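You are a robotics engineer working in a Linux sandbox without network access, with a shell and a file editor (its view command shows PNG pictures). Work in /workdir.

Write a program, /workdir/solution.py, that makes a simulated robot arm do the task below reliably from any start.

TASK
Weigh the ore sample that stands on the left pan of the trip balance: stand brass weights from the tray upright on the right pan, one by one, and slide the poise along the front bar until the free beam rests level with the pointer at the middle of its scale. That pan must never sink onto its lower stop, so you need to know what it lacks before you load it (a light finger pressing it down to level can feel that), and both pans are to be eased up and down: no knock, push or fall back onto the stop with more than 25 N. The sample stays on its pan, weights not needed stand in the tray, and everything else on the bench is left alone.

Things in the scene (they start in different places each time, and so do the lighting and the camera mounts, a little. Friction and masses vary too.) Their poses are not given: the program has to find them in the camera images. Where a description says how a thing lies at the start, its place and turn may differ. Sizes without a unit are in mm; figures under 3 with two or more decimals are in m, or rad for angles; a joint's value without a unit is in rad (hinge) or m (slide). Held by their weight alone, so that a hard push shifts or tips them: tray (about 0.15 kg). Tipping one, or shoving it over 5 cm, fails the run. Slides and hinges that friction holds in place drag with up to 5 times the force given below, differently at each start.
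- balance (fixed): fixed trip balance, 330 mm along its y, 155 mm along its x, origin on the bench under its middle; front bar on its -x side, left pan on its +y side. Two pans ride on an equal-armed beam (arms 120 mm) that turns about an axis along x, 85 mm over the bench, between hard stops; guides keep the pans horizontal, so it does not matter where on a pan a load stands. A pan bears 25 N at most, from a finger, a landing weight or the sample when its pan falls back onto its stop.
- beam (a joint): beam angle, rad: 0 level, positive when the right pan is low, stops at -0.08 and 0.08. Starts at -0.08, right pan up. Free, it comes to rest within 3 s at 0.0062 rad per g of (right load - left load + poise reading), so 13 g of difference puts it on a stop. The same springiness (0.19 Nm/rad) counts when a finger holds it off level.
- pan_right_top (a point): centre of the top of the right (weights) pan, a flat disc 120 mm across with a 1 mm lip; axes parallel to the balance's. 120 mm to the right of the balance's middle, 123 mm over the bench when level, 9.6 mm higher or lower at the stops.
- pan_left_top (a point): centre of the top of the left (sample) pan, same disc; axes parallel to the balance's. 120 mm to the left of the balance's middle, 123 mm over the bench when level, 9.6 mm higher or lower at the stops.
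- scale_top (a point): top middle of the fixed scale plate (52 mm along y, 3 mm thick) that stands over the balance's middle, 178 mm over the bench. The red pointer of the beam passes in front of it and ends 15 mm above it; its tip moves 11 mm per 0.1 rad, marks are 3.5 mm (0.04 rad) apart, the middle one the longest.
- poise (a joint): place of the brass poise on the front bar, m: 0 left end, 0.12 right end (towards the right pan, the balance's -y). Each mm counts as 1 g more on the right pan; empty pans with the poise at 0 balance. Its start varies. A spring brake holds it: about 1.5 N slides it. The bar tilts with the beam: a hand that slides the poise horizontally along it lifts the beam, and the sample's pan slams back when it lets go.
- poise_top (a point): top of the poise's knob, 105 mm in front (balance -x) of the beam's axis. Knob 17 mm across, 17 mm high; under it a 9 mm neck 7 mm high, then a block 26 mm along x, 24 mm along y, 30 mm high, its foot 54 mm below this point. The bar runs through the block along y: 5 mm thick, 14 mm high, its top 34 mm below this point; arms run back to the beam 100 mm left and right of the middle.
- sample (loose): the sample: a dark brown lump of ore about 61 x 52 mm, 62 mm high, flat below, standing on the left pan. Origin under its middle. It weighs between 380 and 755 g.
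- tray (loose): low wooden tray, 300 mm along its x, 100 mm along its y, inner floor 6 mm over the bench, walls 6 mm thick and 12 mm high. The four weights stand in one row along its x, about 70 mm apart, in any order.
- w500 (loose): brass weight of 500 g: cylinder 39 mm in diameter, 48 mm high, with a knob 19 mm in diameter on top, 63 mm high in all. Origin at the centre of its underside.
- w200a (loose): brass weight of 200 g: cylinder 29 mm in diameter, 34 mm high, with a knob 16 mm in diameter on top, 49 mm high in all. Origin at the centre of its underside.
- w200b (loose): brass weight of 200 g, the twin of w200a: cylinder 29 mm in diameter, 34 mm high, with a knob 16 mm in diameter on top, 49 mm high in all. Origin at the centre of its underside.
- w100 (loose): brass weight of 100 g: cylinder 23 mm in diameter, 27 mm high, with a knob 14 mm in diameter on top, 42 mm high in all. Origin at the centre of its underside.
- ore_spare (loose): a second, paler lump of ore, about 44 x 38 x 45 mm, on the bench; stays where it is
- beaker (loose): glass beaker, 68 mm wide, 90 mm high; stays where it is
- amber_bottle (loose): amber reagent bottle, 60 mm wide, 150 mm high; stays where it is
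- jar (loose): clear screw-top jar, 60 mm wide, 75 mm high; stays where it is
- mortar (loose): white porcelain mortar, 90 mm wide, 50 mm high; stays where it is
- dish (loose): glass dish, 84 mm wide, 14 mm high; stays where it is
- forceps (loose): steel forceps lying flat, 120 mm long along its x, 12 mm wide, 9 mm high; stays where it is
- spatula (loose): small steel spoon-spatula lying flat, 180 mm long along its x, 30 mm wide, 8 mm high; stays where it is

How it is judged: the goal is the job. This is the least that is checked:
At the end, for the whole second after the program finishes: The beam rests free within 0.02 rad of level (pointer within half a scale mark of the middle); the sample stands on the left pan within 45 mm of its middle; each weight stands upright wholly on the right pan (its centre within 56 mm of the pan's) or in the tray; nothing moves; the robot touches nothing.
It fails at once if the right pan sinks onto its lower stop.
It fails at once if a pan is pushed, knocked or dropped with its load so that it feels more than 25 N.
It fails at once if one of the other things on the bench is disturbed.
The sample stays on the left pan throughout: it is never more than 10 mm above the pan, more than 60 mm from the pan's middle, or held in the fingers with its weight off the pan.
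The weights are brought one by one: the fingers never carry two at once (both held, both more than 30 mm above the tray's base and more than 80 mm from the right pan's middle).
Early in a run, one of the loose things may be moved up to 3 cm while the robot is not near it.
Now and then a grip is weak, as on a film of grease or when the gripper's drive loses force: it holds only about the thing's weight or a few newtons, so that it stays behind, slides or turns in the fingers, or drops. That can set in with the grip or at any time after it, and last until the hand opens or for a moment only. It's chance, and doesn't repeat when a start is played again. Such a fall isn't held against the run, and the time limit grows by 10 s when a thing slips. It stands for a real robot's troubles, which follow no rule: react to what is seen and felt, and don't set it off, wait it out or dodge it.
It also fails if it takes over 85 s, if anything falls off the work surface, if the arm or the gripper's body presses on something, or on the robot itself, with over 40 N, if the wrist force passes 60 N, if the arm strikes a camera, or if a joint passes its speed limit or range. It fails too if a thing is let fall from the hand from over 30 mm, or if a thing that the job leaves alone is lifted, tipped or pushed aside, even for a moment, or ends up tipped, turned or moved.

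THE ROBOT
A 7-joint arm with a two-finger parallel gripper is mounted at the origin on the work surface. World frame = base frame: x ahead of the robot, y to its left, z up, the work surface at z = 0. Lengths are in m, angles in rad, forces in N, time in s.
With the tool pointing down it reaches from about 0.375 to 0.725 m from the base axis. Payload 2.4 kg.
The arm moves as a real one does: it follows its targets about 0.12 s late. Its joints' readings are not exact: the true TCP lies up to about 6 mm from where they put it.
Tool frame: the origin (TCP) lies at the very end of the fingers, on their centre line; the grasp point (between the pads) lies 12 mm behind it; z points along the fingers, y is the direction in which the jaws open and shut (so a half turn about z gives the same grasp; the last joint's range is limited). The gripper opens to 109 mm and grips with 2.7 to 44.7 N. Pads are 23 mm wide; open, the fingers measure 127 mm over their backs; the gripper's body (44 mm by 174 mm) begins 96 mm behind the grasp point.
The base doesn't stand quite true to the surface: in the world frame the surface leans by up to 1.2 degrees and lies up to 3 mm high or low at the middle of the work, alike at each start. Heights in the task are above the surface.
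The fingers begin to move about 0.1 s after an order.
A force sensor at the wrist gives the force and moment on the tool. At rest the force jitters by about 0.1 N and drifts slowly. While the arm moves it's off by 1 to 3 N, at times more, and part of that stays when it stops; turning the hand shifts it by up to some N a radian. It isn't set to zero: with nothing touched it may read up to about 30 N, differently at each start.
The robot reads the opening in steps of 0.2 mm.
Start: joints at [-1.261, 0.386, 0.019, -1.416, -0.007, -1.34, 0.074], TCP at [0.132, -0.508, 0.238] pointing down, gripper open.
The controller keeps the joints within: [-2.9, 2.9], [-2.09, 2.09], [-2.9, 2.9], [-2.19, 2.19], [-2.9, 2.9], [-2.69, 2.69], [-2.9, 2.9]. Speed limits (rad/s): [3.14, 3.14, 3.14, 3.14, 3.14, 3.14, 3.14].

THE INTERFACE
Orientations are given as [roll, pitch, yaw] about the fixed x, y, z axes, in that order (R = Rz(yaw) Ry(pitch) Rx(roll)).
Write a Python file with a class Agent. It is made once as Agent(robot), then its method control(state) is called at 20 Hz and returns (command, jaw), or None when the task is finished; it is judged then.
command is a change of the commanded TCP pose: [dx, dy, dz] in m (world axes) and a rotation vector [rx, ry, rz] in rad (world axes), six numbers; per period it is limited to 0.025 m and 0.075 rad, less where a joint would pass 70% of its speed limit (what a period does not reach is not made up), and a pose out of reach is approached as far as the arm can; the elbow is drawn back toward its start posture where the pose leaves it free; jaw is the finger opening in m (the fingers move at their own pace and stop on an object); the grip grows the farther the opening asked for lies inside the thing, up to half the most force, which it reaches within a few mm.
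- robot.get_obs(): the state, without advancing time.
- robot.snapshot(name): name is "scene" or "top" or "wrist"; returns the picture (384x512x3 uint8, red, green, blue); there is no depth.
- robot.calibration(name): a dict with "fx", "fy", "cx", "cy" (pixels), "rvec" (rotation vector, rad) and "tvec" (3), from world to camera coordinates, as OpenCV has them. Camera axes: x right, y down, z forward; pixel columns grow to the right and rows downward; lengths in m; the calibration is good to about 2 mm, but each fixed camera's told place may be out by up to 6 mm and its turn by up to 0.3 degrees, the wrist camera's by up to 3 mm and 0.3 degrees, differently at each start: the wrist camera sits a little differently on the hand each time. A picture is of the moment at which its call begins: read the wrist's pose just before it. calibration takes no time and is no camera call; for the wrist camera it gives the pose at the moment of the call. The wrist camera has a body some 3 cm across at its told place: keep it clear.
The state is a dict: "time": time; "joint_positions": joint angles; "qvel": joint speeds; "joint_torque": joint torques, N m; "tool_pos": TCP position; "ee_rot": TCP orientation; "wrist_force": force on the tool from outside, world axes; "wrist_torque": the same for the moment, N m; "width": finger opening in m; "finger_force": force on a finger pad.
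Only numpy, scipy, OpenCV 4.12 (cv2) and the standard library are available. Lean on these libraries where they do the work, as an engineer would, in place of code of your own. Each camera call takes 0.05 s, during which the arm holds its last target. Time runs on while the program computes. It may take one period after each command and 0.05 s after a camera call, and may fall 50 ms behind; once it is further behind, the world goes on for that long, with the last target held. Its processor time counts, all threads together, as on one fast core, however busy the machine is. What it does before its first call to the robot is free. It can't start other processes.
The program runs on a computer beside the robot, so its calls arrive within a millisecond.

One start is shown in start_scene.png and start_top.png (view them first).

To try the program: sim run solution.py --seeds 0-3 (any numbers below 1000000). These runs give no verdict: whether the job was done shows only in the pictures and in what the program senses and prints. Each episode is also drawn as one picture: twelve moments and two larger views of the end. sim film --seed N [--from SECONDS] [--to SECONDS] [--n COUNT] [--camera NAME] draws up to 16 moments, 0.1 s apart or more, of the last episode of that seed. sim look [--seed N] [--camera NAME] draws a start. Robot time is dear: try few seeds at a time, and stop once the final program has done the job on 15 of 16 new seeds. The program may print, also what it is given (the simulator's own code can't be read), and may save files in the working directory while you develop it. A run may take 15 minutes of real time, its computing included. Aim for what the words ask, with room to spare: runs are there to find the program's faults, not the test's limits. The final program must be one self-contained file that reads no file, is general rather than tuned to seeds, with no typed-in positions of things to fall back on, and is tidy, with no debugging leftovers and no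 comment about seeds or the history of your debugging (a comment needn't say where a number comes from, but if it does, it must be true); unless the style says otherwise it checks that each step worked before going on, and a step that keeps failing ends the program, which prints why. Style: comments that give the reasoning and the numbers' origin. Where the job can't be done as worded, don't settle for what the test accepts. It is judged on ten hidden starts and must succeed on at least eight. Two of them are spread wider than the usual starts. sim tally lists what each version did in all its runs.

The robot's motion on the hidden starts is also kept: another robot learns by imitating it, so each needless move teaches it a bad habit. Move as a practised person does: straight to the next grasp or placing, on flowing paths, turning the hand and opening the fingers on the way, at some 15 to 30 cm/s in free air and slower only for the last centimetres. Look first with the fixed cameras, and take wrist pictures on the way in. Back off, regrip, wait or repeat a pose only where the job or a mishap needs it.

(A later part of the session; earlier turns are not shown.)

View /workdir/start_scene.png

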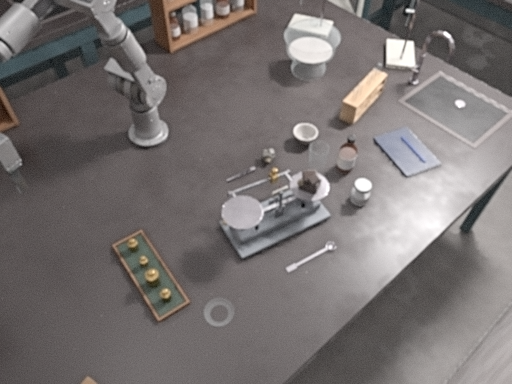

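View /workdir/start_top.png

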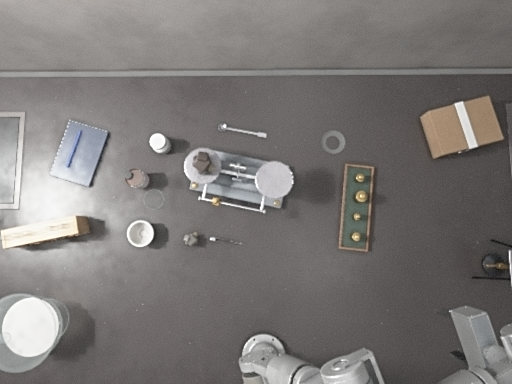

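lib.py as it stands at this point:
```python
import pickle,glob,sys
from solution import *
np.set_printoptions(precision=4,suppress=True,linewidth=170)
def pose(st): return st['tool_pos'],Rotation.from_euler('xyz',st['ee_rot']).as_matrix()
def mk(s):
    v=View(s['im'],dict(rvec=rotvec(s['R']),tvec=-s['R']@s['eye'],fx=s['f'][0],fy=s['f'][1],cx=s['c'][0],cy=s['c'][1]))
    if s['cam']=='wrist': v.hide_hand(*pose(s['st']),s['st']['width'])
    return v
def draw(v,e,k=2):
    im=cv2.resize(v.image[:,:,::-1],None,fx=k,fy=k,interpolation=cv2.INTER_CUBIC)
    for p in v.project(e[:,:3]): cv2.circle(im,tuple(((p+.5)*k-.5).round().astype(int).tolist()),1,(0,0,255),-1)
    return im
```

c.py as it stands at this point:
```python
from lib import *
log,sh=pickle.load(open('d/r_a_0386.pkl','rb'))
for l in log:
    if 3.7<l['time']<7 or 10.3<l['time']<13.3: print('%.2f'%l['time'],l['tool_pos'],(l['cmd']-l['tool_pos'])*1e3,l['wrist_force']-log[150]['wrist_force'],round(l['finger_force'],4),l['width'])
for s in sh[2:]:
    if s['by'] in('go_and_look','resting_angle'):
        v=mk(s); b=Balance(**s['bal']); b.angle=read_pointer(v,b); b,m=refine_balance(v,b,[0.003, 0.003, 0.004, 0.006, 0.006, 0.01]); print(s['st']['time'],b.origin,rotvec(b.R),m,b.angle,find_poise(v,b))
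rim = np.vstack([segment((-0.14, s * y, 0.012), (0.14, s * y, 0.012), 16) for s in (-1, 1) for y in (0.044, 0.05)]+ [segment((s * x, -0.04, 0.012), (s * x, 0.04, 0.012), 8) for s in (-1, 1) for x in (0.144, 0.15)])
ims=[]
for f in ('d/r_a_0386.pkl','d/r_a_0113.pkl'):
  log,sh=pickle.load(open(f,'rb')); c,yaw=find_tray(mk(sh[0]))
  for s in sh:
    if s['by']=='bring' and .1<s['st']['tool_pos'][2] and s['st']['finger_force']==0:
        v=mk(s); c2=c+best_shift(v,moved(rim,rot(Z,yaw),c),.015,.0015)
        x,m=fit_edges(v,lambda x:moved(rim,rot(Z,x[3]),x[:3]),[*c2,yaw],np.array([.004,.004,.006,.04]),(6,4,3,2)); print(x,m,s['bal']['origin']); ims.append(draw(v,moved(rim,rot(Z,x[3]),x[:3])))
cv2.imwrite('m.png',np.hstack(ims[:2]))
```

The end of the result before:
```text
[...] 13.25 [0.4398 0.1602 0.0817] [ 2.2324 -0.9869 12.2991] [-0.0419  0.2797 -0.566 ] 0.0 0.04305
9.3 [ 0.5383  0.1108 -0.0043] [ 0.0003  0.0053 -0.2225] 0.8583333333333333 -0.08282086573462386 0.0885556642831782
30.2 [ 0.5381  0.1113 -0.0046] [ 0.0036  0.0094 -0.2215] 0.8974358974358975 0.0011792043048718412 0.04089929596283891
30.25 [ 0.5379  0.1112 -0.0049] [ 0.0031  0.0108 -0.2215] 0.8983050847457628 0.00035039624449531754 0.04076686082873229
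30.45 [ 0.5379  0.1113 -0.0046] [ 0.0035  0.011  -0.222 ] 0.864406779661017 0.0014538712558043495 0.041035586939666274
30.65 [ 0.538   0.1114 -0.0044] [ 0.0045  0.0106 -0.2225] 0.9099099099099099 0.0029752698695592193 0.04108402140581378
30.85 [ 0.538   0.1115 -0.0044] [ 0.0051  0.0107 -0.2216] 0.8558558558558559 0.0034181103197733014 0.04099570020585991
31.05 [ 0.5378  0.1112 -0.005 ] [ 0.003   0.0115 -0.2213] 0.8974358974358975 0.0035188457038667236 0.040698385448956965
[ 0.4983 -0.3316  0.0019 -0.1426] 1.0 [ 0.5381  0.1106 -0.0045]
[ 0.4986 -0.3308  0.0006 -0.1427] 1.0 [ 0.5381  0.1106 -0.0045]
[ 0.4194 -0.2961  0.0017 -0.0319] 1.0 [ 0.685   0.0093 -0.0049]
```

```bash
cd /workdir; cat > c.py <<'E'
from lib import *
ims=[]
for f,gs in (('d/r_a_0386.pkl',[100]*3+[500]*3),('d/r_a_0113.pkl',[500]*3)):
  log,sh=pickle.load(open(f,'rb')); c,yaw=find_tray(mk(sh[0])); W=find_weights(mk(sh[0]),c,yaw)
  print([(l['time'],l['tool_pos'][2].round(4)) for a,l in zip(log,log[1:]) if l['tag'].endswith('touch_down/wait') and a['tag']!=l['tag']])
  for s,g in zip([s for s in sh if s['by']=='bring'],gs):
    v=mk(s); k=KINDS[g]; p,h=pose(s['st']); E=weight_edges(k)
    if s['st']['finger_force']==0:
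        w=[w for w in W if w.kind is k][0]; b=refine_weight(v,w,.05)
        x,m=fit_edges(v,lambda x:E+np.r_[x,0,0,0],b,np.array([.01,.01,.02]),(2,2,2)); print('appr',g,x,m)
    else:
        v.clear[:]=1
        C=np.array([p-dz*Z+h[:,0]*dx for dz in np.arange(0,.035,.001) for dx in np.arange(-.005,.0051,.001)])
        b=C[np.argmax(edge_scores(v,E+np.c_[C,0*C][:,None]))]
        x,m=fit_edges(v,lambda x:E+np.r_[x,0,0,0],b,np.array([.01,.01,.01]),(2,2,2)); print('hand',g,h.T@(b-p)*1e3,h.T@(x-p)*1e3,m,x[2])
    im=draw(v,E+np.r_[x,0,0,0],4); u=(v.project(x+.03*Z)*4).astype(int); ims.append(np.pad(im,((300,300),(300,300),(0,0)))[u[1]+50:u[1]+550,u[0]+50:u[0]+550])
cv2.imwrite('m.png',np.vstack([np.hstack(ims[i:i+3]) for i in (0,3,6)]))
E
python3 c.py
```

View /workdir/m.png

```text
[(3.9, np.float64(0.1322)), (20.95, np.float64(0.1389)), (28.25, np.float64(0.1415))]
appr 100 [ 0.4632 -0.3285 -0.0039] 0.8409090909090909
hand 100 [-5.0257 -0.0694 20.9999] [-5.6336 -0.128  23.0452] 0.6363636363636364 -0.005475171263261892
hand 100 [-4.9907  0.0095 22.    ] [-4.3687  0.1217 21.0682] 0.6590909090909091 0.13774072034813653
appr 500 [ 0.6028 -0.3384 -0.002 ] 0.8181818181818182
hand 500 [-4.033  -0.0526 17.9999] [-3.7653  0.0537 17.5551] 0.75 0.00022537458861657071
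hand 500 [-3.9945 -0.0088 18.    ] [-3.9438  0.0207 18.0471] 0.7954545454545454 0.14156630713068122
[(4.3, np.float64(0.1309))]
appr 500 [ 0.3121 -0.2913 -0.0013] 0.9090909090909091
hand 500 [-3.029  -0.0303 12.9999] [-3.1588 -0.5077 13.6819] 0.75 0.004416911468868339
hand 500 [-1.9766 -0.0622 12.9998] [-2.4806 -0.3911 13.3566] 0.6590909090909091 0.14247157130782376
```

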